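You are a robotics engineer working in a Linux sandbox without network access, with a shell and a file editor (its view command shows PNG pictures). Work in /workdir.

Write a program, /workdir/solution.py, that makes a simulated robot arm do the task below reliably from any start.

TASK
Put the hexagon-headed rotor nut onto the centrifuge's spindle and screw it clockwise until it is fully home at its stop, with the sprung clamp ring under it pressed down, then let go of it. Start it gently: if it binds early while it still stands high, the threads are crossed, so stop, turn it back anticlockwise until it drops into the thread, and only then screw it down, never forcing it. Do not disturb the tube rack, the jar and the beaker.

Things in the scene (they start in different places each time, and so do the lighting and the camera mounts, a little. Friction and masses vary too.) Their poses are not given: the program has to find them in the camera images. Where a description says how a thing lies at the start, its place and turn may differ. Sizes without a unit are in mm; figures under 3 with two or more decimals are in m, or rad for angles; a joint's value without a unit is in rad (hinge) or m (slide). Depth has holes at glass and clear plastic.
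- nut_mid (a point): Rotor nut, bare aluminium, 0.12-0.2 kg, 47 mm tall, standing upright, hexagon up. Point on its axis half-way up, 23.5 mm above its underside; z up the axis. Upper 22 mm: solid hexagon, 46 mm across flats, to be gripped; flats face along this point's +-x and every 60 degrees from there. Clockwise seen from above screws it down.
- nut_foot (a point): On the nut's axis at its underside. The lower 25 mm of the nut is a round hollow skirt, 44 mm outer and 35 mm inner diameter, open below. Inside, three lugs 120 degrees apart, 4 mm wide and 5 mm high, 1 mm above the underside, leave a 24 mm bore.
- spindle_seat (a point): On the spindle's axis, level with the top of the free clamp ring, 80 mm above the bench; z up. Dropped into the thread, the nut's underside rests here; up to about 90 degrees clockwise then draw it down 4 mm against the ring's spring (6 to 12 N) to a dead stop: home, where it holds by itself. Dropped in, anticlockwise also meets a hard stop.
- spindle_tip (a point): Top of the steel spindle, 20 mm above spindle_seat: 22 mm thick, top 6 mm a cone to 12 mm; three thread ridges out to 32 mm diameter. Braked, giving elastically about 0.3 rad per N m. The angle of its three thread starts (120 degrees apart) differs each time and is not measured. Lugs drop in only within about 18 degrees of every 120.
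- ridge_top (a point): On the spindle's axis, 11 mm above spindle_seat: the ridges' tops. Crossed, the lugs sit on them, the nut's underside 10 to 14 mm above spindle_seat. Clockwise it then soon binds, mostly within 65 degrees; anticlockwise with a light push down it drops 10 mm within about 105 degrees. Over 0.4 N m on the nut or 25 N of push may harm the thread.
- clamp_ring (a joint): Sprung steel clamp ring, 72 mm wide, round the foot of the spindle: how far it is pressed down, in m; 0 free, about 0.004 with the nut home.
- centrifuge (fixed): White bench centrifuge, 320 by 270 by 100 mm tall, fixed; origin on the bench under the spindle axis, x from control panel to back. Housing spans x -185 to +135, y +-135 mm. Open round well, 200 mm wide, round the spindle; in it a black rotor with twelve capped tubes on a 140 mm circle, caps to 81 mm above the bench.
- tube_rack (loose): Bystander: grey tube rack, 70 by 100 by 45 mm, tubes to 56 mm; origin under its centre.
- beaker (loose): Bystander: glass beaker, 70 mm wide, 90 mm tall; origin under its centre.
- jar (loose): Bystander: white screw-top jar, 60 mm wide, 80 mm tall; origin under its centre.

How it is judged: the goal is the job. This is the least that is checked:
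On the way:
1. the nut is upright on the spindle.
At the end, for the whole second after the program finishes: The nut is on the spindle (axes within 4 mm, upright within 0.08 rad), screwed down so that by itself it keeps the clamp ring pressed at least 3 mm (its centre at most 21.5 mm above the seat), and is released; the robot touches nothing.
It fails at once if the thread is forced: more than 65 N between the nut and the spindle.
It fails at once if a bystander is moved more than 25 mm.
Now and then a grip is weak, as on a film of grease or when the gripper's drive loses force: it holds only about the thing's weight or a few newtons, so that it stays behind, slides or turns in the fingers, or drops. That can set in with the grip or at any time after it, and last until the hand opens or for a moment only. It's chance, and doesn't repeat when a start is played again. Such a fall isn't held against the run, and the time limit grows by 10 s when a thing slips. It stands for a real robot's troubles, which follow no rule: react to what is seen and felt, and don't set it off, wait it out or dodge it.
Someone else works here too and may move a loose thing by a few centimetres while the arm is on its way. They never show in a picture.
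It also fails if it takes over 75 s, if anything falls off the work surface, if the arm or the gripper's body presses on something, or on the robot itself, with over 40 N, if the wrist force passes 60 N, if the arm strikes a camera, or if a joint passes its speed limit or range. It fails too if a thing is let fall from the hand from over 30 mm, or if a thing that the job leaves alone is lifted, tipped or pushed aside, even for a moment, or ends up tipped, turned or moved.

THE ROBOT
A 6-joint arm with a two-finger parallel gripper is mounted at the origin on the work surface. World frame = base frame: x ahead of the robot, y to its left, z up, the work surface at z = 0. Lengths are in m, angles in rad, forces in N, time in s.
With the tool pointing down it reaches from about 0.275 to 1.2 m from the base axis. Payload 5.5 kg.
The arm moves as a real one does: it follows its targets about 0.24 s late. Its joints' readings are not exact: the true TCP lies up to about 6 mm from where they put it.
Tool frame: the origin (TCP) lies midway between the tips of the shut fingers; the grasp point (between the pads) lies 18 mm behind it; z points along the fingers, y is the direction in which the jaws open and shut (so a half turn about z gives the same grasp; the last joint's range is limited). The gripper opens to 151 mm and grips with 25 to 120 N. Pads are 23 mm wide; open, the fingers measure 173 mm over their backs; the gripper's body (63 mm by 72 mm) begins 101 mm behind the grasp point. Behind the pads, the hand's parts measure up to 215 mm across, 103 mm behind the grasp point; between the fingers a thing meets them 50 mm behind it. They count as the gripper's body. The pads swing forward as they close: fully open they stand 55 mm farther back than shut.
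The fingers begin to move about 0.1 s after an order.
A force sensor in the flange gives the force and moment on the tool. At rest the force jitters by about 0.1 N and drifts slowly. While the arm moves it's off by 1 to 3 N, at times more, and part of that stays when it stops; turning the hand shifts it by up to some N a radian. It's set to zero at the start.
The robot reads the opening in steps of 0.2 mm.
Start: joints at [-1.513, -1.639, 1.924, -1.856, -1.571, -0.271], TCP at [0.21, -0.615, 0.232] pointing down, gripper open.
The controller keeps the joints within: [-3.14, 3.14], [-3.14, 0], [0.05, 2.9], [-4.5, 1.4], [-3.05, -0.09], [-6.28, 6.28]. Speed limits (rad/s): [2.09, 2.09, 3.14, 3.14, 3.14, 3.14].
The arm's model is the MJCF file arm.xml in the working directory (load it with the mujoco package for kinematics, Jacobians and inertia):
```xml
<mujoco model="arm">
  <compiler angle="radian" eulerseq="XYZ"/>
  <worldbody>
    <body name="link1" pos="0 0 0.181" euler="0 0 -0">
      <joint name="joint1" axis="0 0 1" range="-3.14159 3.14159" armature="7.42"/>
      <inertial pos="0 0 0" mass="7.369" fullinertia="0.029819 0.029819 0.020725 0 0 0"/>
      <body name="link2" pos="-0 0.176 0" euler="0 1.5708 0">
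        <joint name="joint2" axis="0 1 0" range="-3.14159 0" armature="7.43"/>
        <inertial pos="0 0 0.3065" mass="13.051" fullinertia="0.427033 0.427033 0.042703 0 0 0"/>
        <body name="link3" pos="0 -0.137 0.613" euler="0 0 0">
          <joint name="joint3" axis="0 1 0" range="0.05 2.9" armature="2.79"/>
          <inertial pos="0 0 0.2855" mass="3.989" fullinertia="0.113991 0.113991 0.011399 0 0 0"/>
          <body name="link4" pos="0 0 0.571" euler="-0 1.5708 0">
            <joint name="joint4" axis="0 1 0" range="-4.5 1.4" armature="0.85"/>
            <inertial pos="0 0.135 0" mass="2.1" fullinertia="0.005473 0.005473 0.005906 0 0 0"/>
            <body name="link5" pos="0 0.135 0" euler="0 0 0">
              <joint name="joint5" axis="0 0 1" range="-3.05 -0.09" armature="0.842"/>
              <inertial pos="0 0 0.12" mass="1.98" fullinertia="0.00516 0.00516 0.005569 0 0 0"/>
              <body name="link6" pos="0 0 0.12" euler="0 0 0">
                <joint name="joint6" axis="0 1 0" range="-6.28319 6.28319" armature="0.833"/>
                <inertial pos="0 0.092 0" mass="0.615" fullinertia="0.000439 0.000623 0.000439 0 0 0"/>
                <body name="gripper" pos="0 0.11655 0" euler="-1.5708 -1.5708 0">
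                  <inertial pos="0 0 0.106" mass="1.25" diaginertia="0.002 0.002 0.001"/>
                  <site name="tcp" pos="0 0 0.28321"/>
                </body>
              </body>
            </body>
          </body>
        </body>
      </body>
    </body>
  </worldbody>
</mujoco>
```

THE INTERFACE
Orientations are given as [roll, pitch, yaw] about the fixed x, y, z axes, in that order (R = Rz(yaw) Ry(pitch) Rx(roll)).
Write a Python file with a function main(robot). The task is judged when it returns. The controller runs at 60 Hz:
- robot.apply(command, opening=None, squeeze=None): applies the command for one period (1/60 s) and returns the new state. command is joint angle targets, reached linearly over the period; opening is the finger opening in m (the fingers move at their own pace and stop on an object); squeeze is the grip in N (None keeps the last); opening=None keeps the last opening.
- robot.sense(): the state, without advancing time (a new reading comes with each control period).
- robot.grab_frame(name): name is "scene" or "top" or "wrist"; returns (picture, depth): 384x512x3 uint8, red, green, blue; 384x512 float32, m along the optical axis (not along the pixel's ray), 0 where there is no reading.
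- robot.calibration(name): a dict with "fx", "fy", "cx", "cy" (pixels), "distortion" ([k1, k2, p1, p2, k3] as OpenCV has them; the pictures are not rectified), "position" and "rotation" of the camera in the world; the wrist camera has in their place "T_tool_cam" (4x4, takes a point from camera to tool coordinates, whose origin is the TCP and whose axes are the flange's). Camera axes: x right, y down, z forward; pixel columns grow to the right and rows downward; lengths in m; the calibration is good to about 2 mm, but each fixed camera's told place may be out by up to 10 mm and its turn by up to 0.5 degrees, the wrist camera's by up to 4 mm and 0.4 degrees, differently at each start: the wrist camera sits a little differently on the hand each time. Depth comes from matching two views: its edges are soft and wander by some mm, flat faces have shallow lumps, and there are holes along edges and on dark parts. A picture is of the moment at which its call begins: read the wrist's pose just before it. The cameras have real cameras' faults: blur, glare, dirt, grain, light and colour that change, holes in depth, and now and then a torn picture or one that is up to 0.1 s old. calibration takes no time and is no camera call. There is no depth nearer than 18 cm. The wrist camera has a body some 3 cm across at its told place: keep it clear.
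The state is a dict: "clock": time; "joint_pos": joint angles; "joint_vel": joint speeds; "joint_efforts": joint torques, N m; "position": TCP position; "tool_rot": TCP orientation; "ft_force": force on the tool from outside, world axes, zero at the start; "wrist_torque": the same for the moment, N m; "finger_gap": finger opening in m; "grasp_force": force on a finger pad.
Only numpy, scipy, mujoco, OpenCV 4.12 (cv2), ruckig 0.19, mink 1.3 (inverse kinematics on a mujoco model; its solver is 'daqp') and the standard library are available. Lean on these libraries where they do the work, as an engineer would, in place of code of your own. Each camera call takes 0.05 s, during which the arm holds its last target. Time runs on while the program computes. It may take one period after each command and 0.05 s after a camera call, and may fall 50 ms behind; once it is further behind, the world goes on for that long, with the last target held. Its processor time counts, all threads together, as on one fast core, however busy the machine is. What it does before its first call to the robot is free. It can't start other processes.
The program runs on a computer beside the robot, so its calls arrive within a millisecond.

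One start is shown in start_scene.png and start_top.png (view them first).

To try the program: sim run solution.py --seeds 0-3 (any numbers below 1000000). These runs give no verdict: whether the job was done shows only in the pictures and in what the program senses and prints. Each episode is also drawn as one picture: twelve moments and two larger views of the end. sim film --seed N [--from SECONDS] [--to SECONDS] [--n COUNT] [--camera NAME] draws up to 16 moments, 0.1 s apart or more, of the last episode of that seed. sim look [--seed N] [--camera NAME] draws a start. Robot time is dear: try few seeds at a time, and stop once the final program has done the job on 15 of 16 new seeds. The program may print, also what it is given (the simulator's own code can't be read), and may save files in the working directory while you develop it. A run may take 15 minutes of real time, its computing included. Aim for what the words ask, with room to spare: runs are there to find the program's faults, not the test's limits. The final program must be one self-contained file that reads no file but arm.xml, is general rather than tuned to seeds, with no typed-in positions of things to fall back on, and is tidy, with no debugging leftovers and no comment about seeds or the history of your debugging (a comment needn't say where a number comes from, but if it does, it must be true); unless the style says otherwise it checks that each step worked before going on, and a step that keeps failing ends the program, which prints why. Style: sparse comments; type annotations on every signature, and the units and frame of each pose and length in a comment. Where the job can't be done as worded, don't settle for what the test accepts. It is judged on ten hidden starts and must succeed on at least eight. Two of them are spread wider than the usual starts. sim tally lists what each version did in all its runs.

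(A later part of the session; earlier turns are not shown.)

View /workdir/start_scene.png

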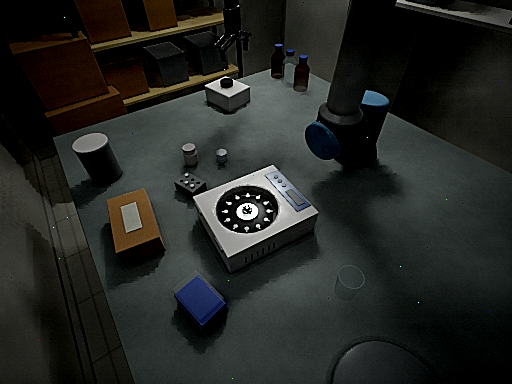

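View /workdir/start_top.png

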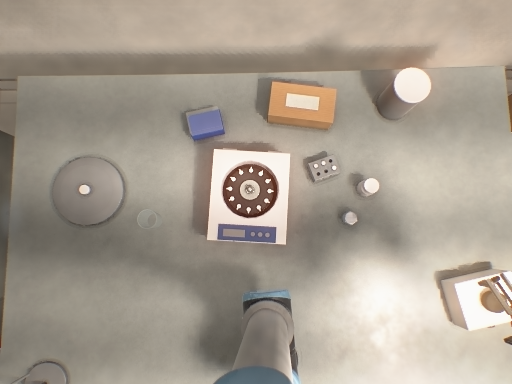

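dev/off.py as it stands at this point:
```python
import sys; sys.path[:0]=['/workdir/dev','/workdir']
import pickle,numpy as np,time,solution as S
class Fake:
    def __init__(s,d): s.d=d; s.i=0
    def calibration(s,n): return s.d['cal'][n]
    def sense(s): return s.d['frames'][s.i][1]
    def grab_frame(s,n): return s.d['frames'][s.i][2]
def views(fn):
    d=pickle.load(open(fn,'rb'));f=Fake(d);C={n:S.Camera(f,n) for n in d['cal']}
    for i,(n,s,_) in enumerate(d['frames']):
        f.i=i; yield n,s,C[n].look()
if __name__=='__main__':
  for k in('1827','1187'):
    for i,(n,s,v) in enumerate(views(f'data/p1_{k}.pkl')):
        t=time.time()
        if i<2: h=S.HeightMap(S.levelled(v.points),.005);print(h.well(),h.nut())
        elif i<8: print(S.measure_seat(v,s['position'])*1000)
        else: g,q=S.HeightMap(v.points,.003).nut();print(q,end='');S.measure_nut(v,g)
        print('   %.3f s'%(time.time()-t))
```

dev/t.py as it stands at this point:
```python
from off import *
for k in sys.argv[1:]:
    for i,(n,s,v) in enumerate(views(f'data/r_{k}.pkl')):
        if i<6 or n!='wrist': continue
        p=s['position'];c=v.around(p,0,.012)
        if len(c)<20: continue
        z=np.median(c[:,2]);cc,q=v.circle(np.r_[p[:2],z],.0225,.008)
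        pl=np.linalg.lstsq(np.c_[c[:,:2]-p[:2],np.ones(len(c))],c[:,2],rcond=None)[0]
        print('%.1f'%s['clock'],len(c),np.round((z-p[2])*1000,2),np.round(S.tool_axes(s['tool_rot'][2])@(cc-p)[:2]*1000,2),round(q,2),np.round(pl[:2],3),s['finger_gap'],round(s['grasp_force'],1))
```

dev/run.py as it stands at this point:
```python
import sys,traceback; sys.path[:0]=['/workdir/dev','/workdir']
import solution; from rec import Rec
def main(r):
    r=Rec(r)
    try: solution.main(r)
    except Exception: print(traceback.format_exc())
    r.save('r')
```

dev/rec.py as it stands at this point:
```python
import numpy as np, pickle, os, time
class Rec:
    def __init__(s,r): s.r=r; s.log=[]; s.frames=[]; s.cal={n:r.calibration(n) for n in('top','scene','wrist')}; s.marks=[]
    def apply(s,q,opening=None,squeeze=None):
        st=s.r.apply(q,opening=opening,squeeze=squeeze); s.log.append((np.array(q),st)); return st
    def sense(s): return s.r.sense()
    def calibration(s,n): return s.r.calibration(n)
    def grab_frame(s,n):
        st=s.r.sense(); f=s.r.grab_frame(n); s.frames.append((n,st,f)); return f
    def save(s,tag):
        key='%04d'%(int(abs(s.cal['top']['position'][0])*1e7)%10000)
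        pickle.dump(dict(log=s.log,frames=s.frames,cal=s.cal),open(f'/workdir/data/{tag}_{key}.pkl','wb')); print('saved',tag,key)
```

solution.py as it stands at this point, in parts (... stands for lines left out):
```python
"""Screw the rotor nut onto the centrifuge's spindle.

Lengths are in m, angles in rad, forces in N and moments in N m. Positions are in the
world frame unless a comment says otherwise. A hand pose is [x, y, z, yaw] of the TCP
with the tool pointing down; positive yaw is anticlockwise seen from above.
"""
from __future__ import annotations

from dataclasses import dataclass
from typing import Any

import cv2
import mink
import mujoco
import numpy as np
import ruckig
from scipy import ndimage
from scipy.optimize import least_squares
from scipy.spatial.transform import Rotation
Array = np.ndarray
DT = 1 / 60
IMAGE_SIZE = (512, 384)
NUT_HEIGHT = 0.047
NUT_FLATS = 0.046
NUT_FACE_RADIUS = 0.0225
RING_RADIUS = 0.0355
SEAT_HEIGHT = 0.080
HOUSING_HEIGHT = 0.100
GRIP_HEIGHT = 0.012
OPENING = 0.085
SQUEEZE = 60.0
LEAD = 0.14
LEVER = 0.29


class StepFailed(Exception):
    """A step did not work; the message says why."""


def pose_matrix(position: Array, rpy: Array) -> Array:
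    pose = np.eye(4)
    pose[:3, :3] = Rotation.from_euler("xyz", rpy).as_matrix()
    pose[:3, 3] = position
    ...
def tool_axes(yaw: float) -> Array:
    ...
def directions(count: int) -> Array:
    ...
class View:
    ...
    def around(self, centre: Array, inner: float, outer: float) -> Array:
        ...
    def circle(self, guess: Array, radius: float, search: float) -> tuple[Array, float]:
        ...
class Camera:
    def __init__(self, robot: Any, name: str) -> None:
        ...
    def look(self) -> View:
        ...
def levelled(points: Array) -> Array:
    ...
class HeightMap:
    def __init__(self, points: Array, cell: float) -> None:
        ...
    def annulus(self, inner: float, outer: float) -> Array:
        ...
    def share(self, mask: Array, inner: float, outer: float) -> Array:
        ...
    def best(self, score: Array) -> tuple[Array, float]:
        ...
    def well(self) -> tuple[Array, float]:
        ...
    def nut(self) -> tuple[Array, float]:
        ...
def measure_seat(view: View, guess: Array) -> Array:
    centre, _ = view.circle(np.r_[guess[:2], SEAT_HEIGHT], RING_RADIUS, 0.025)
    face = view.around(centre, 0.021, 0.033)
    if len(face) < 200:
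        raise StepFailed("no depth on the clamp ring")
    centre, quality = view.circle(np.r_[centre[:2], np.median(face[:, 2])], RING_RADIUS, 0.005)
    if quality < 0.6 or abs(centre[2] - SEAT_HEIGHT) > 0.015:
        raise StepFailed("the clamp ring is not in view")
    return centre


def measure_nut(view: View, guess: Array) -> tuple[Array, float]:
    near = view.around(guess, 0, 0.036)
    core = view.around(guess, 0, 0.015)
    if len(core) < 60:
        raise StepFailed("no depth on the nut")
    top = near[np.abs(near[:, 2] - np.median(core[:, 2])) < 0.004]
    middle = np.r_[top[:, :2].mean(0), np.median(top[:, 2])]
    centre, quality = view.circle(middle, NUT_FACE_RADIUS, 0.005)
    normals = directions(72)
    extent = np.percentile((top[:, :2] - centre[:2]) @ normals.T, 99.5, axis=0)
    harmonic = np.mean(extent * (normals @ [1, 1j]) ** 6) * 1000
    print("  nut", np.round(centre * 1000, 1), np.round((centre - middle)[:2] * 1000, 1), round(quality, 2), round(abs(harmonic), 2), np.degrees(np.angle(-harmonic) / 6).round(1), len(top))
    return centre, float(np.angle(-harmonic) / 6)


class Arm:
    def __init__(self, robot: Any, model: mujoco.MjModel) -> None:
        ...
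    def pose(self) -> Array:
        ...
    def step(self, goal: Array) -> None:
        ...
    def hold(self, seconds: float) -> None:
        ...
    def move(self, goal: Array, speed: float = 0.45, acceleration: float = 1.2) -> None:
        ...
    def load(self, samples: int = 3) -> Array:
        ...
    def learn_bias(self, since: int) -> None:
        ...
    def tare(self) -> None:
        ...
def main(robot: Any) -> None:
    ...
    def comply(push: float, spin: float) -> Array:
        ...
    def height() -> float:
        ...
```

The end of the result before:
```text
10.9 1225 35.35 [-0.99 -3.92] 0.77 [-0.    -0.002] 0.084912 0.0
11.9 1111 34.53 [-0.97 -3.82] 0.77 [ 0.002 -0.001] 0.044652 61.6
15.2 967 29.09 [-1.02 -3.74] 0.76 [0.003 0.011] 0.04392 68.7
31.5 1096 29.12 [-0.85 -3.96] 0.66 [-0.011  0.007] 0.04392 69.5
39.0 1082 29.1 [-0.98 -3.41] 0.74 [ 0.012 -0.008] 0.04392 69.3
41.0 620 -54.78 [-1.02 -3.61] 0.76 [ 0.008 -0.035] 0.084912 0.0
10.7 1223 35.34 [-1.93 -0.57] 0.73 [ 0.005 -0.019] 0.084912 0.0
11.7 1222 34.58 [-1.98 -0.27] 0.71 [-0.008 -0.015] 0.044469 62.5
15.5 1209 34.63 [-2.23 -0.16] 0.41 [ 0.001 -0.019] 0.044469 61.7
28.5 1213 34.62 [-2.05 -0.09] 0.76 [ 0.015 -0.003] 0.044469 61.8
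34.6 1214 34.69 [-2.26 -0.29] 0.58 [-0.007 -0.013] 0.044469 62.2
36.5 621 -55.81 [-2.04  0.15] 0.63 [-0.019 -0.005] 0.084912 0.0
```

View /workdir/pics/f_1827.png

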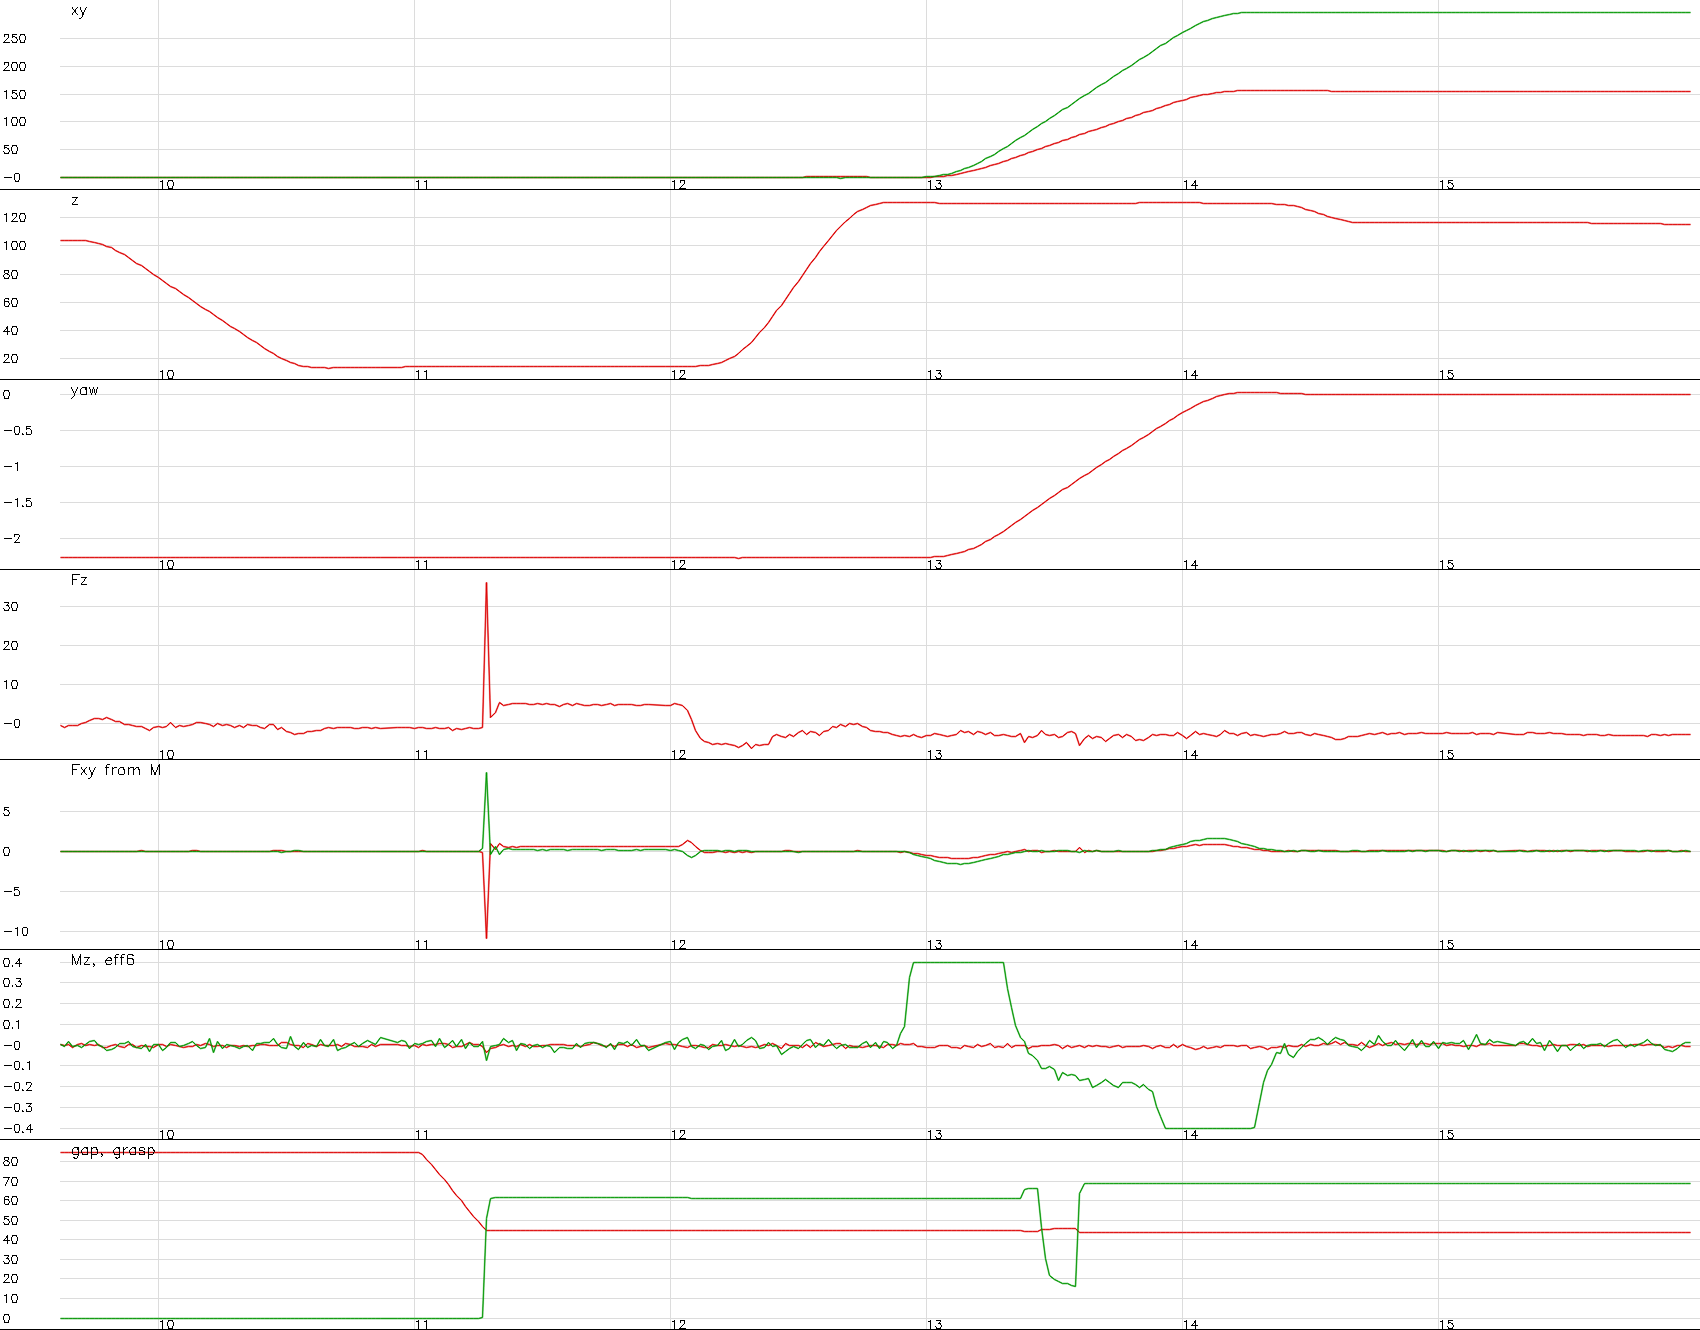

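```bash
cd /workdir; cat > solution.py <<'E'
"""Screw the rotor nut onto the centrifuge's spindle.

Lengths are in m, angles in rad, forces in N and moments in N m. Positions are in the
world frame unless a comment says otherwise. A hand pose is [x, y, z, yaw] of the TCP
with the tool pointing down; positive yaw is anticlockwise seen from above.
"""
from __future__ import annotations

from collections.abc import Callable
from dataclasses import dataclass
from typing import Any

import cv2
import mink
import mujoco
import numpy as np
import ruckig
from scipy import ndimage
from scipy.optimize import least_squares
from scipy.spatial.transform import Rotation

Array = np.ndarray

DT = 1 / 60                 # s
IMAGE_SIZE = (512, 384)     # pixels
ATTEMPTS = 6

NUT_HEIGHT = 0.047          # m
NUT_FLATS = 0.046           # m
NUT_FACE_RADIUS = 0.0225    # m, the round face inside the hexagon's chamfer
RING_FACE_RADIUS = 0.0355   # m, the clamp ring's face inside its bevel
SEAT_HEIGHT = 0.080         # m above the bench
HOUSING_HEIGHT = 0.100      # m above the bench

CLEAR_LEVEL = 0.023         # m, nut's underside above the seat: clear of the spindle's tip
CARRY_LEVEL = 0.048         # m, likewise: clears the housing even if the nut slides down
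DROPPED_LEVEL = 0.003       # m, likewise: below this the lugs are in the thread
HOME_LEVEL = -0.0027        # m, likewise: below this the ring is pressed down

GRIP_DEPTH = 0.035          # m, nut's top above the TCP
LOOK_HEIGHT = 0.175         # m, TCP above the bench
LOOK_OPENING = 0.085        # m
GRIP_OPENING = 0.066        # m
SQUEEZE = 60.0              # N
PUSH = 6.0                  # N
STOP_TORQUE = 0.21          # N m, shows that a stop is reached
BIND_TORQUE = 0.29          # N m, the most that is applied on the way
LEAD = 0.14                 # s, cancels the smooth part of the arm's lag
LEVER = 0.29                # m, force sensor to the nut's foot, along the tool


class StepFailed(Exception):
    """A step did not work; the message says why."""


def pose_matrix(position: Array, rpy: Array) -> Array:
    """4x4 pose from a position (m) and roll, pitch, yaw (rad), in the frame of the arguments."""
    pose = np.eye(4)
    pose[:3, :3] = Rotation.from_euler("xyz", rpy).as_matrix()
    pose[:3, 3] = position
    return pose


def tool_axes(yaw: float) -> Array:
    """Takes x, y from the downward tool's axes to the world's, and back."""
    return np.array([[np.cos(yaw), np.sin(yaw)], [np.sin(yaw), -np.cos(yaw)]])


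def directions(count: int) -> Array:
    angles = np.arange(count) * 2 * np.pi / count
    return np.c_[np.cos(angles), np.sin(angles)]


def fit_plane(points: Array, tolerances: tuple[float, ...]) -> Array:
    """[a, b, c] of z = a x + b y + c, leaving out points beyond each tolerance (m) in turn."""
    basis = np.c_[points[:, :2], np.ones(len(points))]
    plane = np.array([0.0, 0.0, np.median(points[:, 2])])
    for tolerance in tolerances:
        inliers = np.abs(basis @ plane - points[:, 2]) < tolerance
        plane = np.linalg.lstsq(basis[inliers], points[inliers, 2], rcond=None)[0]
    return plane


@dataclass
class View:
    grey: Array         # undistorted picture
    points: Array       # n x 3, m, world
    projection: Array   # 3 x 4, world (m) to pixels

    def around(self, centre: Array, inner: float, outer: float) -> Array:
        """Points between two horizontal distances (m) from centre (m, world)."""
        distance = np.hypot(self.points[:, 0] - centre[0], self.points[:, 1] - centre[1])
        return self.points[(distance >= inner) & (distance < outer)]

    def circle(self, guess: Array, radius: float, search: float) -> tuple[Array, float]:
        """Centre (m, world) of a level circle at the guess's height, within search (m) of it,
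        and the share of its outline that shows as an edge."""
        cell = 0.0005  # m
        reach, size = round(search / cell), radius / cell
        half = reach + round(size) + 8
        corner = guess[:2] - half * cell
        plane = np.array([[cell, 0, corner[0]], [0, cell, corner[1]], [0, 0, guess[2]], [0, 0, 1]])
        flat = cv2.warpPerspective(self.grey, self.projection @ plane, (2 * half + 1,) * 2,
                                   flags=cv2.INTER_CUBIC | cv2.WARP_INVERSE_MAP)
        flat = cv2.GaussianBlur(flat, (0, 0), 0.8)
        gy, gx = np.gradient(flat)
        normals = directions(90)
        votes = np.zeros((2 * reach + 1,) * 2)
        for normal in normals:
            x, y = np.round(half + normal * size).astype(int)
            window = np.s_[y - reach:y + reach + 1, x - reach:x + reach + 1]
            votes += np.sqrt(np.abs(gx[window] * normal[0] + gy[window] * normal[1]))
        start = np.array(np.unravel_index(votes.argmax(), votes.shape), float)[::-1] + half - reach

        radii = size + np.linspace(-4, 4, 33)
        spokes = start + normals[:, None] * radii[:, None]
        profiles = ndimage.map_coordinates(flat, [spokes[..., 1], spokes[..., 0]], order=3)
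        edges = start + normals * radii[np.abs(np.gradient(profiles, axis=1)).argmax(1), None]
        fit = least_squares(lambda c: np.linalg.norm(edges - c[:2], axis=1) - c[2], np.r_[start, size],
                            bounds=([0, 0, size - 1], [np.inf, np.inf, size + 1]), loss="cauchy", f_scale=0.6)
        return np.r_[corner + fit.x[:2] * cell, guess[2]], float(np.mean(np.abs(fit.fun) < 1.0))


class Camera:
    def __init__(self, robot: Any, name: str) -> None:
        self.robot, self.name = robot, name
        told = robot.calibration(name)
        self.on_hand = "T_tool_cam" in told
        # Camera pose (m): in the tool frame on the hand, else in the world.
        self.mount = (np.array(told["T_tool_cam"]) if self.on_hand
                      else pose_matrix(told["position"], told["rotation"]))
        self.matrix = np.array([[told["fx"], 0, told["cx"]], [0, told["fy"], told["cy"]], [0, 0, 1]])
        self.maps = cv2.initUndistortRectifyMap(self.matrix, np.array(told["distortion"]), None,
                                                self.matrix, IMAGE_SIZE, cv2.CV_32FC1)
        v, u = np.indices(IMAGE_SIZE[::-1])
        self.rays = np.dstack([u, v, np.ones_like(u)]) @ np.linalg.inv(self.matrix).T

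    def look(self) -> View:
        pose = self.mount
        if self.on_hand:
            state = self.robot.sense()
            pose = pose_matrix(state["position"], state["tool_rot"]) @ pose
        picture, depth = self.robot.grab_frame(self.name)
        grey = cv2.cvtColor(picture, cv2.COLOR_RGB2GRAY).astype(np.float32)
        depth = cv2.remap(depth, *self.maps, cv2.INTER_NEAREST)
        points = (self.rays * depth[..., None])[depth > 0] @ pose[:3, :3].T + pose[:3, 3]
        return View(cv2.remap(grey, *self.maps, cv2.INTER_LINEAR), points, self.matrix @ np.linalg.inv(pose)[:3])


class HeightMap:
    """Heights (m, world z) on a level grid of the given cell size (m)."""

    def __init__(self, points: Array, cell: float) -> None:
        points = points[(points[:, 2] > -0.02) & (np.abs(points[:, :2]).max(1) < 1.2)]
        if len(points) < 1000:
            raise StepFailed("the camera gives no depth")
        self.cell, self.corner = cell, points[:, :2].min(0)
        index = ((points[:, :2] - self.corner) / cell).astype(int)
        heights = np.full(index.max(0) + 1, -1.0, np.float32)
        np.maximum.at(heights, tuple(index.T), points[:, 2].astype(np.float32))
        self.seen = heights > -1
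        nearest = ndimage.distance_transform_edt(~self.seen, return_distances=False, return_indices=True)
        self.heights = heights[tuple(nearest)]

    def annulus(self, inner: float, outer: float) -> Array:
        """Mask of the cells between two radii (m)."""
        size = int(outer / self.cell)
        distance = np.hypot(*np.mgrid[-size:size + 1, -size:size + 1]) * self.cell
        return ((distance >= inner) & (distance <= outer)).astype(np.uint8)

    def share(self, mask: Array, inner: float, outer: float) -> Array:
        """For each cell, the share of seen cells between two radii (m) of it that lie in mask."""
        kernel = self.annulus(inner, outer).astype(np.float32)
        hits, seen = (cv2.filter2D(m.astype(np.float32), -1, kernel, borderType=cv2.BORDER_CONSTANT)
                      for m in (mask & self.seen, self.seen))
        return hits / np.maximum(seen, 0.5 * kernel.sum())

    def best(self, score: Array, name: str) -> Array:
        """Surface point (m, world) with the highest score."""
        index = np.unravel_index(cv2.GaussianBlur(score, (0, 0), 1).argmax(), score.shape)
        if score[index] < 0.55:
            raise StepFailed(f"the {name} is not in view")
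        return np.r_[self.corner + (np.array(index) + 0.5) * self.cell, self.heights[index]]

    def well(self) -> Array:
        rim = self.share(np.abs(self.heights - HOUSING_HEIGHT) < 0.01, 0.105, 0.13)
        return self.best(rim * self.share(np.abs(self.heights - 0.07) < 0.02, 0.04, 0.095), "centrifuge")

    def nut(self) -> Array:
        relief = cv2.morphologyEx(self.heights, cv2.MORPH_TOPHAT, self.annulus(0, 0.042))
        top = self.share((relief > 0.033) & (relief < 0.062), 0, 0.018)
        return self.best(top * self.share(relief < 0.025, 0.036, 0.046), "nut")


@dataclass
class Nut:
    top: Array      # m, world: middle of the upper face
    flat: float     # rad, world: direction in which one flat faces
    tilt: float     # rad from upright


def measure_seat(view: View, guess: Array) -> Array:
    """Middle of the clamp ring's face (m, world), near guess (m, world)."""
    centre, _ = view.circle(np.r_[guess[:2], SEAT_HEIGHT], RING_FACE_RADIUS, 0.03)
    face = view.around(centre, 0.021, 0.033)
    if len(face) < 200:
        raise StepFailed("no depth on the clamp ring")
    centre, quality = view.circle(np.r_[centre[:2], np.median(face[:, 2])], RING_FACE_RADIUS, 0.005)
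    if quality < 0.6 or abs(centre[2] - SEAT_HEIGHT) > 0.012:
        raise StepFailed("the clamp ring is not in view")
    return centre


def measure_nut(view: View, guess: Array) -> Nut:
    """The nut standing hexagon up at guess (m, world)."""
    core = view.around(guess, 0, 0.017)
    if len(core) < 100:
        raise StepFailed("no depth on the nut")
    plane = fit_plane(core, (0.008, 0.003, 0.0015))
    near = view.around(guess, 0, 0.036)
    face = near[np.abs(near[:, :2] @ plane[:2] + plane[2] - near[:, 2]) < 0.003]
    if len(face) < 100:
        raise StepFailed("the nut's top is not flat")
    middle = np.mean(np.percentile(face[:, :2], [1, 99], axis=0), axis=0)
    top, quality = view.circle(np.r_[middle, middle @ plane[:2] + plane[2]], NUT_FACE_RADIUS, 0.006)
    normals = directions(72)
    extent = np.percentile((face[:, :2] - top[:2]) @ normals.T, 99.5, axis=0)
    if quality < 0.35 or not 0.02 < np.median(extent) < 0.029:
        raise StepFailed("no nut stands hexagon up there")
    flat = np.angle(-np.mean(extent * (normals @ [1, 1j]) ** 6)) / 6
    return Nut(top, float(flat), float(np.arctan(np.hypot(*plane[:2]))))


def clearance(view: View, nut: Nut, yaw: float, ceiling: float) -> float:
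    """Level distance (m) from the fingers' plane, gripping at yaw, to things below ceiling (m, world z)."""
    points = view.around(nut.top, 0.033, 0.14)
    height = points[:, 2] - (nut.top[2] - GRIP_DEPTH)
    keep = (height > 0) & (points[:, 2] < ceiling)
    x, y = np.abs((points[keep, :2] - nut.top[:2]) @ tool_axes(yaw)).T
    half_width = np.interp(height[keep], [0.03, 0.06, 0.12], [0.035, 0.06, 0.075])
    distance = np.sort(np.hypot(x, np.maximum(y - half_width, 0)))
    return float(distance[10]) if len(distance) > 10 else np.inf


class Arm:
    def __init__(self, robot: Any, model: mujoco.MjModel) -> None:
        self.robot = robot
        self.state = robot.sense()
        self.config = mink.Configuration(model, self.state["joint_pos"])
        self.task = mink.FrameTask("tcp", "site", position_cost=1.0, orientation_cost=1.0)
        self.goal = np.r_[self.state["position"], self.state["tool_rot"][2]]  # hand pose
        self.opening = self.state["finger_gap"]  # m
        self.readings: list[Array] = []  # 1, cos(yaw), sin(yaw), then the raw load
        self.bias = np.zeros((3, 4))

    @property
    def pose(self) -> Array:
        """Hand pose as read, its yaw unwrapped."""
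        lag = (self.state["tool_rot"][2] - self.goal[3] + np.pi) % (2 * np.pi) - np.pi
        return np.r_[self.state["position"], self.goal[3] + lag]

    def step(self, goal: Array) -> None:
        """One control period towards a hand pose."""
        command = goal + (goal - self.goal) * LEAD / DT
        self.goal = np.array(goal)
        self.task.set_target(mink.SE3.from_matrix(pose_matrix(command[:3], np.r_[np.pi, 0, command[3]])))
        for _ in range(2):
            self.config.integrate_inplace(mink.solve_ik(self.config, [self.task], 1.0, "daqp", 1e-9), 1.0)
        self.state = self.robot.apply(self.config.q, opening=self.opening, squeeze=SQUEEZE)
        # Side forces show more cleanly in the moments than in the force reading.
        yaw, moment = self.pose[3], self.state["wrist_torque"]
        self.readings.append(np.array([1, np.cos(yaw), np.sin(yaw), -moment[1] / LEVER, moment[0] / LEVER,
                                       self.state["ft_force"][2], moment[2]]))

    def hold(self, seconds: float) -> None:
        for _ in range(round(seconds / DT)):
            self.step(self.goal)

    def move(self, goal: Array, speed: float = 0.45, acceleration: float = 1.2,
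             alarm: Callable[[], bool] | None = None) -> bool:
        """Straight to a hand pose (m/s, m/s^2). Brakes and returns False if alarm goes off."""
        request, output = ruckig.InputParameter(4), ruckig.OutputParameter(4)
        request.current_position, request.target_position = list(self.goal), list(goal)
        request.max_velocity = [speed] * 3 + [2.0]
        request.max_acceleration = [acceleration] * 3 + [6.0]
        request.max_jerk = [6 * acceleration] * 3 + [40.0]
        request.synchronization = ruckig.Synchronization.Phase
        planner, result, braking = ruckig.Ruckig(4, DT), ruckig.Result.Working, False
        while result == ruckig.Result.Working:
            result = planner.update(request, output)
            self.step(np.array(output.new_position))
            output.pass_to_input(request)
            if alarm and not braking and alarm():
                braking, result = True, ruckig.Result.Working
                request.control_interface = ruckig.ControlInterface.Velocity
                request.max_acceleration, request.max_jerk = [2.5] * 3 + [6.0], [30.0] * 3 + [60.0]
        return not braking

    def move_z(self, z: float, speed: float = 0.3, acceleration: float = 1.2,
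               alarm: Callable[[], bool] | None = None) -> bool:
        """Straight up or down to a TCP height (m, world)."""
        return self.move(np.r_[self.goal[:2], z, self.goal[3]], speed, acceleration, alarm)

    def load(self, samples: int = 3) -> Array:
        """Force x, y, z (N) and moment about z (N m) on the tool, in world axes."""
        recent = np.mean(self.readings[-samples:], axis=0)
        return recent[3:] - recent[:3] @ self.bias

    def learn_bias(self, since: int) -> None:
        """Fit the sensor's shift with yaw to the readings taken while the hand turned freely."""
        data = np.array(self.readings[since:])
        self.bias = np.linalg.lstsq(data[:, :3], data[:, 3:], rcond=None)[0]

    def tare(self) -> None:
        self.bias[0] += self.load(15)


class Job:
    def __init__(self, robot: Any, model: mujoco.MjModel) -> None:
        self.arm = Arm(robot, model)
        self.top, self.scene, self.wrist = (Camera(robot, name) for name in ("top", "scene", "wrist"))
        self.parked = self.arm.goal.copy()  # hand pose that leaves the bench in view
        self.seat = np.zeros(3)     # m, world: spindle_seat
        self.bay = np.zeros(3)      # m, world: the bench where the nut stood
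        self.depth = GRIP_DEPTH     # m, held nut's top above the TCP
        self.gap = NUT_FLATS        # m, finger opening on the held nut
        self.aloft = False          # the nut is held and would fall if let go

    def say(self, message: str) -> None:
        print(f"{self.arm.state['clock']:5.1f} s  {message}")

    def see[T](self, measure: Callable[[View], T]) -> T:
        """A measurement from the wrist camera, on a new picture if one is spoilt."""
        for _ in range(2):
            try:
                return measure(self.wrist.look())
            except StepFailed:
                self.arm.hold(0.1)
        return measure(self.wrist.look())

    def survey(self, find: Callable[[HeightMap], Array]) -> Array:
        """Rough place (m, world) of a thing, from the fixed cameras."""
        for camera in (self.top, self.top, self.scene, self.scene):
            points = camera.look().points
            try:
                bench = points[np.abs(points[:, 2]) < 0.03][::13]
                plane = fit_plane(bench, (0.03, 0.012, 0.006, 0.005))
                points[:, 2] -= points[:, :2] @ plane[:2] + plane[2]
                return find(HeightMap(points, 0.005))
            except StepFailed as error:
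                failure = error
        raise failure

    def locate_spindle(self, well: Array) -> None:
        """Look at the clamp ring (near well: m, world) from three sides. That separates its
        place from the wrist camera's mounting error, and shows the force sensor's shift."""
        seen, equations, since = [], [], 0
        for yaw in (-2.1, 0.0, 2.1):
            self.arm.move(np.r_[well[:2], 0.145, yaw])
            self.arm.hold(0.35)
            since = since or len(self.arm.readings)
            seen.append(self.see(lambda view: measure_seat(view, well)))
            equations.append(np.c_[np.eye(2), -tool_axes(self.arm.pose[3])])
        rings = np.array(seen)
        fit, residual = np.linalg.lstsq(np.vstack(equations), rings[:, :2].ravel(), rcond=None)[:2]
        if np.sqrt(residual[0]) > 0.001:
            raise StepFailed("the views of the clamp ring disagree")
        self.seat = np.r_[fit[:2], np.median(rings[:, 2])]
        self.wrist.mount[:2, 3] += fit[2:]
        self.arm.learn_bias(since)

    def on_spindle(self, nut: Nut) -> bool:
        return bool(np.linalg.norm(nut.top[:2] - self.seat[:2]) < 0.007
                    and nut.top[2] - NUT_HEIGHT - self.seat[2] < 0.017)

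    def spot_nut(self, view: View) -> tuple[Nut, View]:
        above_seat = view.around(self.seat, 0, 0.017)
        if len(above_seat) > 100 and np.median(above_seat[:, 2]) > self.seat[2] + 0.035:
            return measure_nut(view, self.seat), view
        below_hand = view.around(self.arm.goal, 0, 0.2)
        below_hand = below_hand[below_hand[:, 2] < self.arm.goal[2] - 0.005]
        return measure_nut(view, HeightMap(below_hand, 0.003).nut()), view

    def find_nut(self, guess: Array) -> tuple[Nut, View]:
        """Look for the nut near guess (m, world), then on the whole bench."""
        self.arm.opening = LOOK_OPENING
        try:
            self.arm.move(np.r_[guess[:2], LOOK_HEIGHT, np.clip(self.arm.goal[3], -1.0, 1.0)])
            self.arm.hold(0.35)
            return self.see(self.spot_nut)
        except StepFailed as error:
            self.say(f"{error}; searching the bench")
        self.arm.move(self.parked)
        self.arm.move(np.r_[self.survey(HeightMap.nut)[:2], LOOK_HEIGHT, 0.0])
        self.arm.hold(0.35)
        return self.see(self.spot_nut)

    def grip(self, nut: Nut, view: View) -> None:
        arm = self.arm
        ceiling = arm.goal[2] - 0.005  # m, world z: above it the camera sees the fingers
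        yaws = nut.flat + np.pi / 2 + np.pi / 3 * np.arange(-3, 1)
        room = np.array([clearance(view, nut, yaw, ceiling) for yaw in yaws])
        choice = np.argmax(np.minimum(room, 0.04) - 0.002 * np.abs(yaws))
        if room[choice] < 0.014:
            raise StepFailed("no room for the fingers round the nut")
        arm.move(np.r_[nut.top[:2], arm.goal[2], yaws[choice]])
        arm.move_z(nut.top[2] + 0.035)
        arm.hold(0.3)
        closer = self.see(lambda near: measure_nut(near, nut.top))
        twist = (closer.flat - nut.flat + np.pi / 6) % (np.pi / 3) - np.pi / 6
        if np.linalg.norm(closer.top - nut.top) > 0.005 or abs(twist) > 0.2:
            raise StepFailed("the nut has moved")

        arm.opening = GRIP_OPENING
        arm.move(np.r_[closer.top[:2], closer.top[2] - GRIP_DEPTH, yaws[choice] + twist / 2], 0.12, 0.8)
        arm.hold(0.15)
        # Close slowly, so that the pads do not strike the nut.
        for arm.opening in np.r_[np.linspace(0.056, 0.042, 24), 0.03]:
            arm.step(arm.goal)
        arm.hold(0.35)
        self.gap, self.depth = arm.state["finger_gap"], GRIP_DEPTH
        if abs(self.gap - NUT_FLATS) > 0.003:
            raise StepFailed("the fingers did not close on the nut's flats")

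    def slipping(self) -> bool:
        state = self.arm.state
        return abs(state["finger_gap"] - self.gap) > 0.0006 or state["grasp_force"] < 0.5 * SQUEEZE

    def measure_held(self, view: View) -> tuple[Array, float]:
        """Updates depth. Returns the held nut's top x, y from the TCP (m, world axes) and its tilt."""
        hand = self.arm.pose
        face = view.around(hand, 0, 0.018) - hand[:3]
        face = face[face[:, 2] > 0]
        if len(face) < 100 or self.arm.state["finger_gap"] < NUT_FLATS - 0.006:
            raise StepFailed("the nut has slipped out of the fingers")
        plane = fit_plane(face, (0.008, 0.003, 0.0015))
        self.depth = float(plane[2])
        top, quality = view.circle(hand[:3] + [0, 0, self.depth], NUT_FACE_RADIUS, 0.006)
        offset = top[:2] - hand[:2] if quality > 0.45 else np.zeros(2)
        return offset, float(np.arctan(np.hypot(*plane[:2])))

    def level(self) -> float:
        """Height (m) of the held nut's underside above the seat."""
        return float(self.arm.pose[2] + self.depth - NUT_HEIGHT - self.seat[2])

    def hand_z(self, level: float) -> float:
        """TCP height (m, world) that puts the held nut's underside at level (m above the seat)."""
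        return float(self.seat[2] + level + NUT_HEIGHT - self.depth)

    def carry(self) -> None:
        """Bring the nut from where it was gripped to just above the spindle's tip."""
        arm = self.arm
        arm.move_z(arm.goal[2] + 0.008, 0.1, 0.5)
        arm.hold(0.15)
        self.see(self.measure_held)
        if self.depth < GRIP_DEPTH - 0.003:
            raise StepFailed("the nut stayed behind")

        self.aloft = True
        z = max(self.hand_z(CARRY_LEVEL), arm.goal[2])
        for goal in (np.r_[arm.goal[:2], z, arm.goal[3]], np.r_[self.seat[:2], z, 0.0]):
            arrived = False
            while not arrived:
                arrived = arm.move(goal, 0.28, 0.9, self.slipping if not self.slipping() else None)
                if not arrived:
                    self.say("the grip is slipping")
                    arm.hold(0.1)
                offset, tilt = self.see(self.measure_held)
                self.gap = arm.state["finger_gap"]
        arm.hold(0.2)
        offset, tilt = self.see(self.measure_held)
        if tilt > 0.08:
            raise StepFailed("the nut hangs askew in the fingers")
        arm.move(np.r_[self.seat[:2] - offset, self.hand_z(CLEAR_LEVEL), 0.0], 0.08, 0.5)
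        arm.hold(0.45)
        arm.tare()
        self.see(self.measure_held)
        self.aloft = False

    def work(self, spin: Callable[[Array], float], done: Callable[[Array], bool],
             seconds: float, failure: str) -> None:
        """Push down lightly, give way sideways and turn at spin(load) rad/s until done(load).
        The camera keeps track of the nut in the fingers."""
        arm = self.arm
        depth = self.depth
        for tick in range(1, round(seconds / DT)):
            load = arm.load()
            if done(load):
                return
            if np.linalg.norm(load[:3]) > 20:
                raise StepFailed("the nut is jammed")
            rate = spin(load)
            sink = 0.005 if load[2] < 1.5 and rate == 0 else 0.00045 * (PUSH - load[2])  # m/s
            sideways = np.clip(0.0003 * load[:2], -0.003, 0.003)  # m/s
            arm.step(arm.goal + DT * np.r_[sideways, -sink, rate])
            # Taking a picture pauses the control, so not while a load is building up.
            if tick % 30 == 0 and abs(load[3]) < 0.15:
                self.see(self.measure_held)
            slid = abs(self.depth - depth) > 0.003 or abs(arm.state["finger_gap"] - self.gap) > 0.002
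            if slid and self.level() < 0.016:
                raise StepFailed("the nut slips in the fingers")
        raise StepFailed(failure)

    def screw(self) -> None:
        arm = self.arm
        self.work(lambda load: 0.0, lambda load: load[2] > 3.5 and self.level() < 0.016 or self.level() < 0,
                  8.0, "the nut does not go onto the spindle")
        offset, _ = self.see(self.measure_held)
        if np.linalg.norm(offset) > 0.002 or self.depth < GRIP_DEPTH - 0.012:
            raise StepFailed("the nut needs a better grip")

        if self.level() > DROPPED_LEVEL:
            self.say(f"the nut stands {1000 * self.level():.0f} mm high, crossed: turning it back")
            self.work(lambda load: 0.42 if load[2] > 3 and load[3] > -0.15 else 0.0,
                      lambda load: self.level() < DROPPED_LEVEL - 0.001,
                      10.0, "the nut does not drop into the thread")
            self.see(self.measure_held)
        if self.level() > DROPPED_LEVEL:
            raise StepFailed("the nut slid in the fingers instead of dropping")

        self.say("the nut is in the thread: screwing it down")
        self.work(lambda load: -0.35 if self.level() > HOME_LEVEL and load[3] < 0.17 else -0.2,
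                  lambda load: load[3] > (STOP_TORQUE if self.level() < HOME_LEVEL else BIND_TORQUE),
                  10.0, "the nut meets no stop")
        # Let the spindle's brake unwind.
        arm.move(arm.goal + [0, 0, 0, 0.06])
        self.see(self.measure_held)
        if self.level() > HOME_LEVEL:
            arm.move(arm.goal + [0, 0, 0, 0.1])
            raise StepFailed("the nut binds short of home")

    def set_down(self) -> None:
        """Stand the held nut back on the bench."""
        arm = self.arm
        arm.move_z(max(arm.goal[2], self.hand_z(CARRY_LEVEL)))
        arm.move(np.r_[self.bay[:2], arm.goal[2:]], 0.28, 0.9)
        for above in (0.03, 0.005):  # m, nut's underside above the bench
            self.see(self.measure_held)
            arm.move_z(self.bay[2] + above + NUT_HEIGHT - self.depth, 0.15, 0.8)

    def let_go(self) -> None:
        arm = self.arm
        if self.aloft and arm.state["finger_gap"] > NUT_FLATS - 0.006:
            try:
                self.set_down()
            except StepFailed as error:
                self.say(str(error))
        self.aloft = False
        arm.opening = GRIP_OPENING
        arm.hold(0.5)
        arm.move_z(LOOK_HEIGHT)

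    def run(self) -> None:
        well, guess = self.survey(HeightMap.well), self.survey(HeightMap.nut)
        try:
            self.locate_spindle(well)
        except StepFailed as error:
            self.say(f"{error}; looking again")
            self.locate_spindle(well)

        tightened = False
        for attempt in range(ATTEMPTS + 1):
            nut, view = self.find_nut(guess)
            level = nut.top[2] - NUT_HEIGHT - self.seat[2]
            if tightened and self.on_spindle(nut) and level < HOME_LEVEL:
                self.say(f"done: the nut is home and holds the ring {-1000 * level:.1f} mm down")
                return
            if attempt == ATTEMPTS:
                raise StepFailed(f"the nut is not home after {ATTEMPTS} attempts")
            if not self.bay.any():
                self.bay = nut.top - [0, 0, NUT_HEIGHT]
            try:
                tightened = False
                self.grip(nut, view)
                if self.on_spindle(nut):
                    self.see(self.measure_held)
                else:
                    self.carry()
                self.screw()
                tightened = True
            except StepFailed as error:
                self.say(str(error))
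            self.let_go()
            guess = self.arm.goal


def main(robot: Any) -> None:
    job = Job(robot, mujoco.MjModel.from_xml_path("arm.xml"))
    try:
        job.run()
    except StepFailed as error:
        job.say(f"giving up: {error}")
E
python - <<'E'
s=open('solution.py').read()
s=s.replace('''        arm.hold(0.15)
        # Close slowly''','''        arm.hold(0.45)
        arm.tare()
        # Close slowly''')
s=s.replace('''        for arm.opening in np.r_[np.linspace(0.056, 0.042, 24), 0.03]:
            arm.step(arm.goal)''','''        for opening in np.r_[np.linspace(0.056, 0.042, 24), 0.03]:
            arm.opening = opening
            arm.step(arm.goal)''')
open('solution.py','w').write(s)
E
cat > dev/run.py <<'E'
import sys,traceback; sys.path[:0]=['/workdir/dev','/workdir']
import numpy as np, solution; from rec import Rec
def instrument():
    J=solution.Job; mh=J.measure_held; notes=[]
    def f(s,v):
        r=mh(s,v); notes.append((s.arm.state['clock'],s.depth*1e3,np.linalg.norm(r[0])*1e3,r[1],s.level()*1e3)); return r
    J.measure_held=f; w=J.work; pk=[]
    def g(s,*a):
        i=len(s.arm.readings)
        try: return w(s,*a)
        finally:
            s.arm_i=i;pk.append((s.arm,i,s.arm.bias.copy(),len(s.arm.readings)))
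    J.work=g; return notes,pk
def main(r,R=Rec):
    r=R(r); notes,pk=instrument()
    try: solution.main(r)
    except Exception: print(traceback.format_exc())
    if notes:
        n=np.array(notes); print('held depth %.1f..%.1f offset max %.1f tilt max %.3f'%(n[:,1].min(),n[:,1].max(),n[:,2].max(),n[:,3].max()))
    if pk:
        L=np.vstack([(lambda d:d[:,3:]-d[:,:3]@b)(np.array(a.readings[i:j+12])) for a,i,b,j in pk]); L=(L[2:]+L[1:-1]+L[:-2])/3
        print('side %.1f Fz %.1f..%.1f Mz %.2f..%.2f'%(np.hypot(L[:,0],L[:,1]).max(),L[:,2].min(),L[:,2].max(),L[:,3].min(),L[:,3].max()))
    g=np.array([(s['clock'],s['grasp_force'],s['finger_gap']) for q,s in r.log]); shut=np.array(r.op)<.035
    shut=np.convolve(shut,np.ones(18),'full')[:len(shut)]>=18
    weak=g[shut&(g[:,1]<45)]
    if len(weak): print('weak pad force %.2f..%.2f s min %.1f'%(weak[0,0],weak[-1,0],weak[:,1].min()))
    r.save('r')
E
sed -i 's/s.marks=\[\]/s.op=[]/; s/s.log.append((np.array(q),st));/s.log.append((np.array(q),st)); s.op.append(opening);/' dev/rec.py
cat > dev/t.py <<'E'
from off import *
for k in('p1_1827','p1_1187','r_1827','r_1187'):
    for i,(n,s,v) in enumerate(views(f'data/{k}.pkl')):
        if n!='wrist' or s['grasp_force']>1: continue
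        p=s['position'];t=time.time()
        try:
            if p[1]>0 and s['clock']<12: print(S.measure_seat(v,p)*1000,end='')
            else:
                g=S.HeightMap(v.points[v.points[:,2]<p[2]-.005],.003).nut() if p[2]>.06 and p[1]<0 else p
                nut=S.measure_nut(v,g);print(nut,[round(S.clearance(v,nut,y,p[2]-.005),3) for y in (0,1.05,2.1)],end='')
        except S.StepFailed as e: print(e,end='')
        print(' %.3f'%(time.time()-t))
E
python dev/t.py
```

```text
[590.67063688 134.30883506  81.94813908] 0.020
[590.63728285 134.25469511  81.93213233] 0.021
[585.90179741 137.27313772  81.96512359] 0.020
[585.89956727 137.2884373   81.97129256] 0.031
[582.87119004 132.59157559  81.94609181] 0.018
[582.86661037 132.5784352   81.90950434] 0.014
Nut(top=array([ 0.43239087, -0.15969968,  0.04935578]), flat=0.40644680170788944, tilt=0.013496263824815401) [0.012, 0.045, 0.027] 0.047
Nut(top=array([ 0.43237631, -0.15966407,  0.04926875]), flat=0.41028740416143566, tilt=0.01176031469604845) [0.023, 0.047, 0.025] 0.060
Nut(top=array([ 0.43211816, -0.15966463,  0.04925718]), flat=0.4456786819734296, tilt=0.010516583103950525) [0.027, 0.043, 0.015] 0.056
Nut(top=array([ 0.4320853 , -0.15965855,  0.04922131]), flat=0.4756648495518356, tilt=0.0036018652292503645) [0.035, 0.043, 0.018] 0.054
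Nut(top=array([ 0.43005297, -0.16722113,  0.04927391]), flat=0.461308421351268, tilt=0.015248849403747952) [0.018, 0.009, 0.021] 0.051
Nut(top=array([ 0.4300507 , -0.16720924,  0.04936333]), flat=0.461380219135533, tilt=0.009208632032987748) [0.023, 0.013, 0.017] 0.038
[596.57244445  63.43549511  80.8834546 ] 0.017
[596.58916687  63.43456467  80.90120121] 0.017
[594.99415593  61.35112149  80.89666893] 0.016
[594.9811139   61.34661675  80.82123645] 0.015
[597.08147466  59.77155552  80.86533416] 0.015
[597.07680405  59.76772067  80.8783943 ] 0.015
Nut(top=array([ 0.37345779, -0.38316683,  0.04847   ]), flat=-0.46051798328140864, tilt=0.009105413346369478) [0.01, 0.06, 0.049] 0.042
Nut(top=array([ 0.37341055, -0.38315989,  0.04840871]), flat=-0.46804322686750255, tilt=0.00440448957382726) [0.014, 0.05, 0.009] 0.042
Nut(top=array([ 0.37331332, -0.3825468 ,  0.04817514]), flat=-0.4583821923177522, tilt=0.013027442589256557) [0.022, 0.049, 0.029] 0.043
Nut(top=array([ 0.3733513 , -0.38257677,  0.04833197]), flat=-0.47654420849837015, tilt=0.016493168202389438) [0.017, 0.013, 0.016] 0.043
Nut(top=array([ 0.37635712, -0.38409215,  0.0481805 ]), flat=-0.5018295101648559, tilt=0.009801544895763303) [0.019, 0.045, 0.021] 0.049
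Nut(top=array([ 0.37633656, -0.38411283,  0.04815744]), flat=-0.49469217871754845, tilt=0.009882143702717667) [0.022, 0.014, 0.022] 0.045
[590.34571569 132.08768414  82.00656267] 0.016
[585.78599128 137.14763349  81.84087085] 0.013
[583.80652524 130.69355666  81.95518471] 0.014
Nut(top=array([ 0.43036137, -0.15952786,  0.04922338]), flat=0.49449661977157294, tilt=0.009984043069512637) [0.018, 0.045, 0.033] 0.039
Nut(top=array([ 0.43036347, -0.15955496,  0.04916676]), flat=0.42683195854329364, tilt=0.014809982670644593) [0.007, 0.032, 0.02] 0.041
Nut(top=array([ 0.43021568, -0.15951222,  0.04912929]), flat=0.463290038900737, tilt=0.004834173352487879) [inf, inf, inf] 0.018
Nut(top=array([0.58933751, 0.13589382, 0.12555686]), flat=-0.4992538149846393, tilt=0.021973622917239408) [0.035, 0.049, 0.02] 0.018
[597.47663592  63.24607943  80.87733519] 0.015
[594.87725008  61.37423546  80.82907519] 0.014
[597.81025039  60.00816901  80.79770979] 0.014
Nut(top=array([ 0.37330541, -0.38404104,  0.04831489]), flat=-0.4575105870621859, tilt=0.01857804444391053) [0.025, 0.039, 0.032] 0.041
Nut(top=array([ 0.37337958, -0.38368645,  0.04818345]), flat=-0.45308963535099195, tilt=0.010709947495175265) [0.002, 0.027, 0.015] 0.039
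Nut(top=array([ 0.37294913, -0.38307937,  0.04805388]), flat=-0.4662474539173307, tilt=0.015623459295336874) [inf, inf, inf] 0.019
Nut(top=array([0.59477071, 0.06192242, 0.12442219]), flat=0.3689347015184878, tilt=0.002715776192444489) [0.012, 0.046, 0.034] 0.018
```

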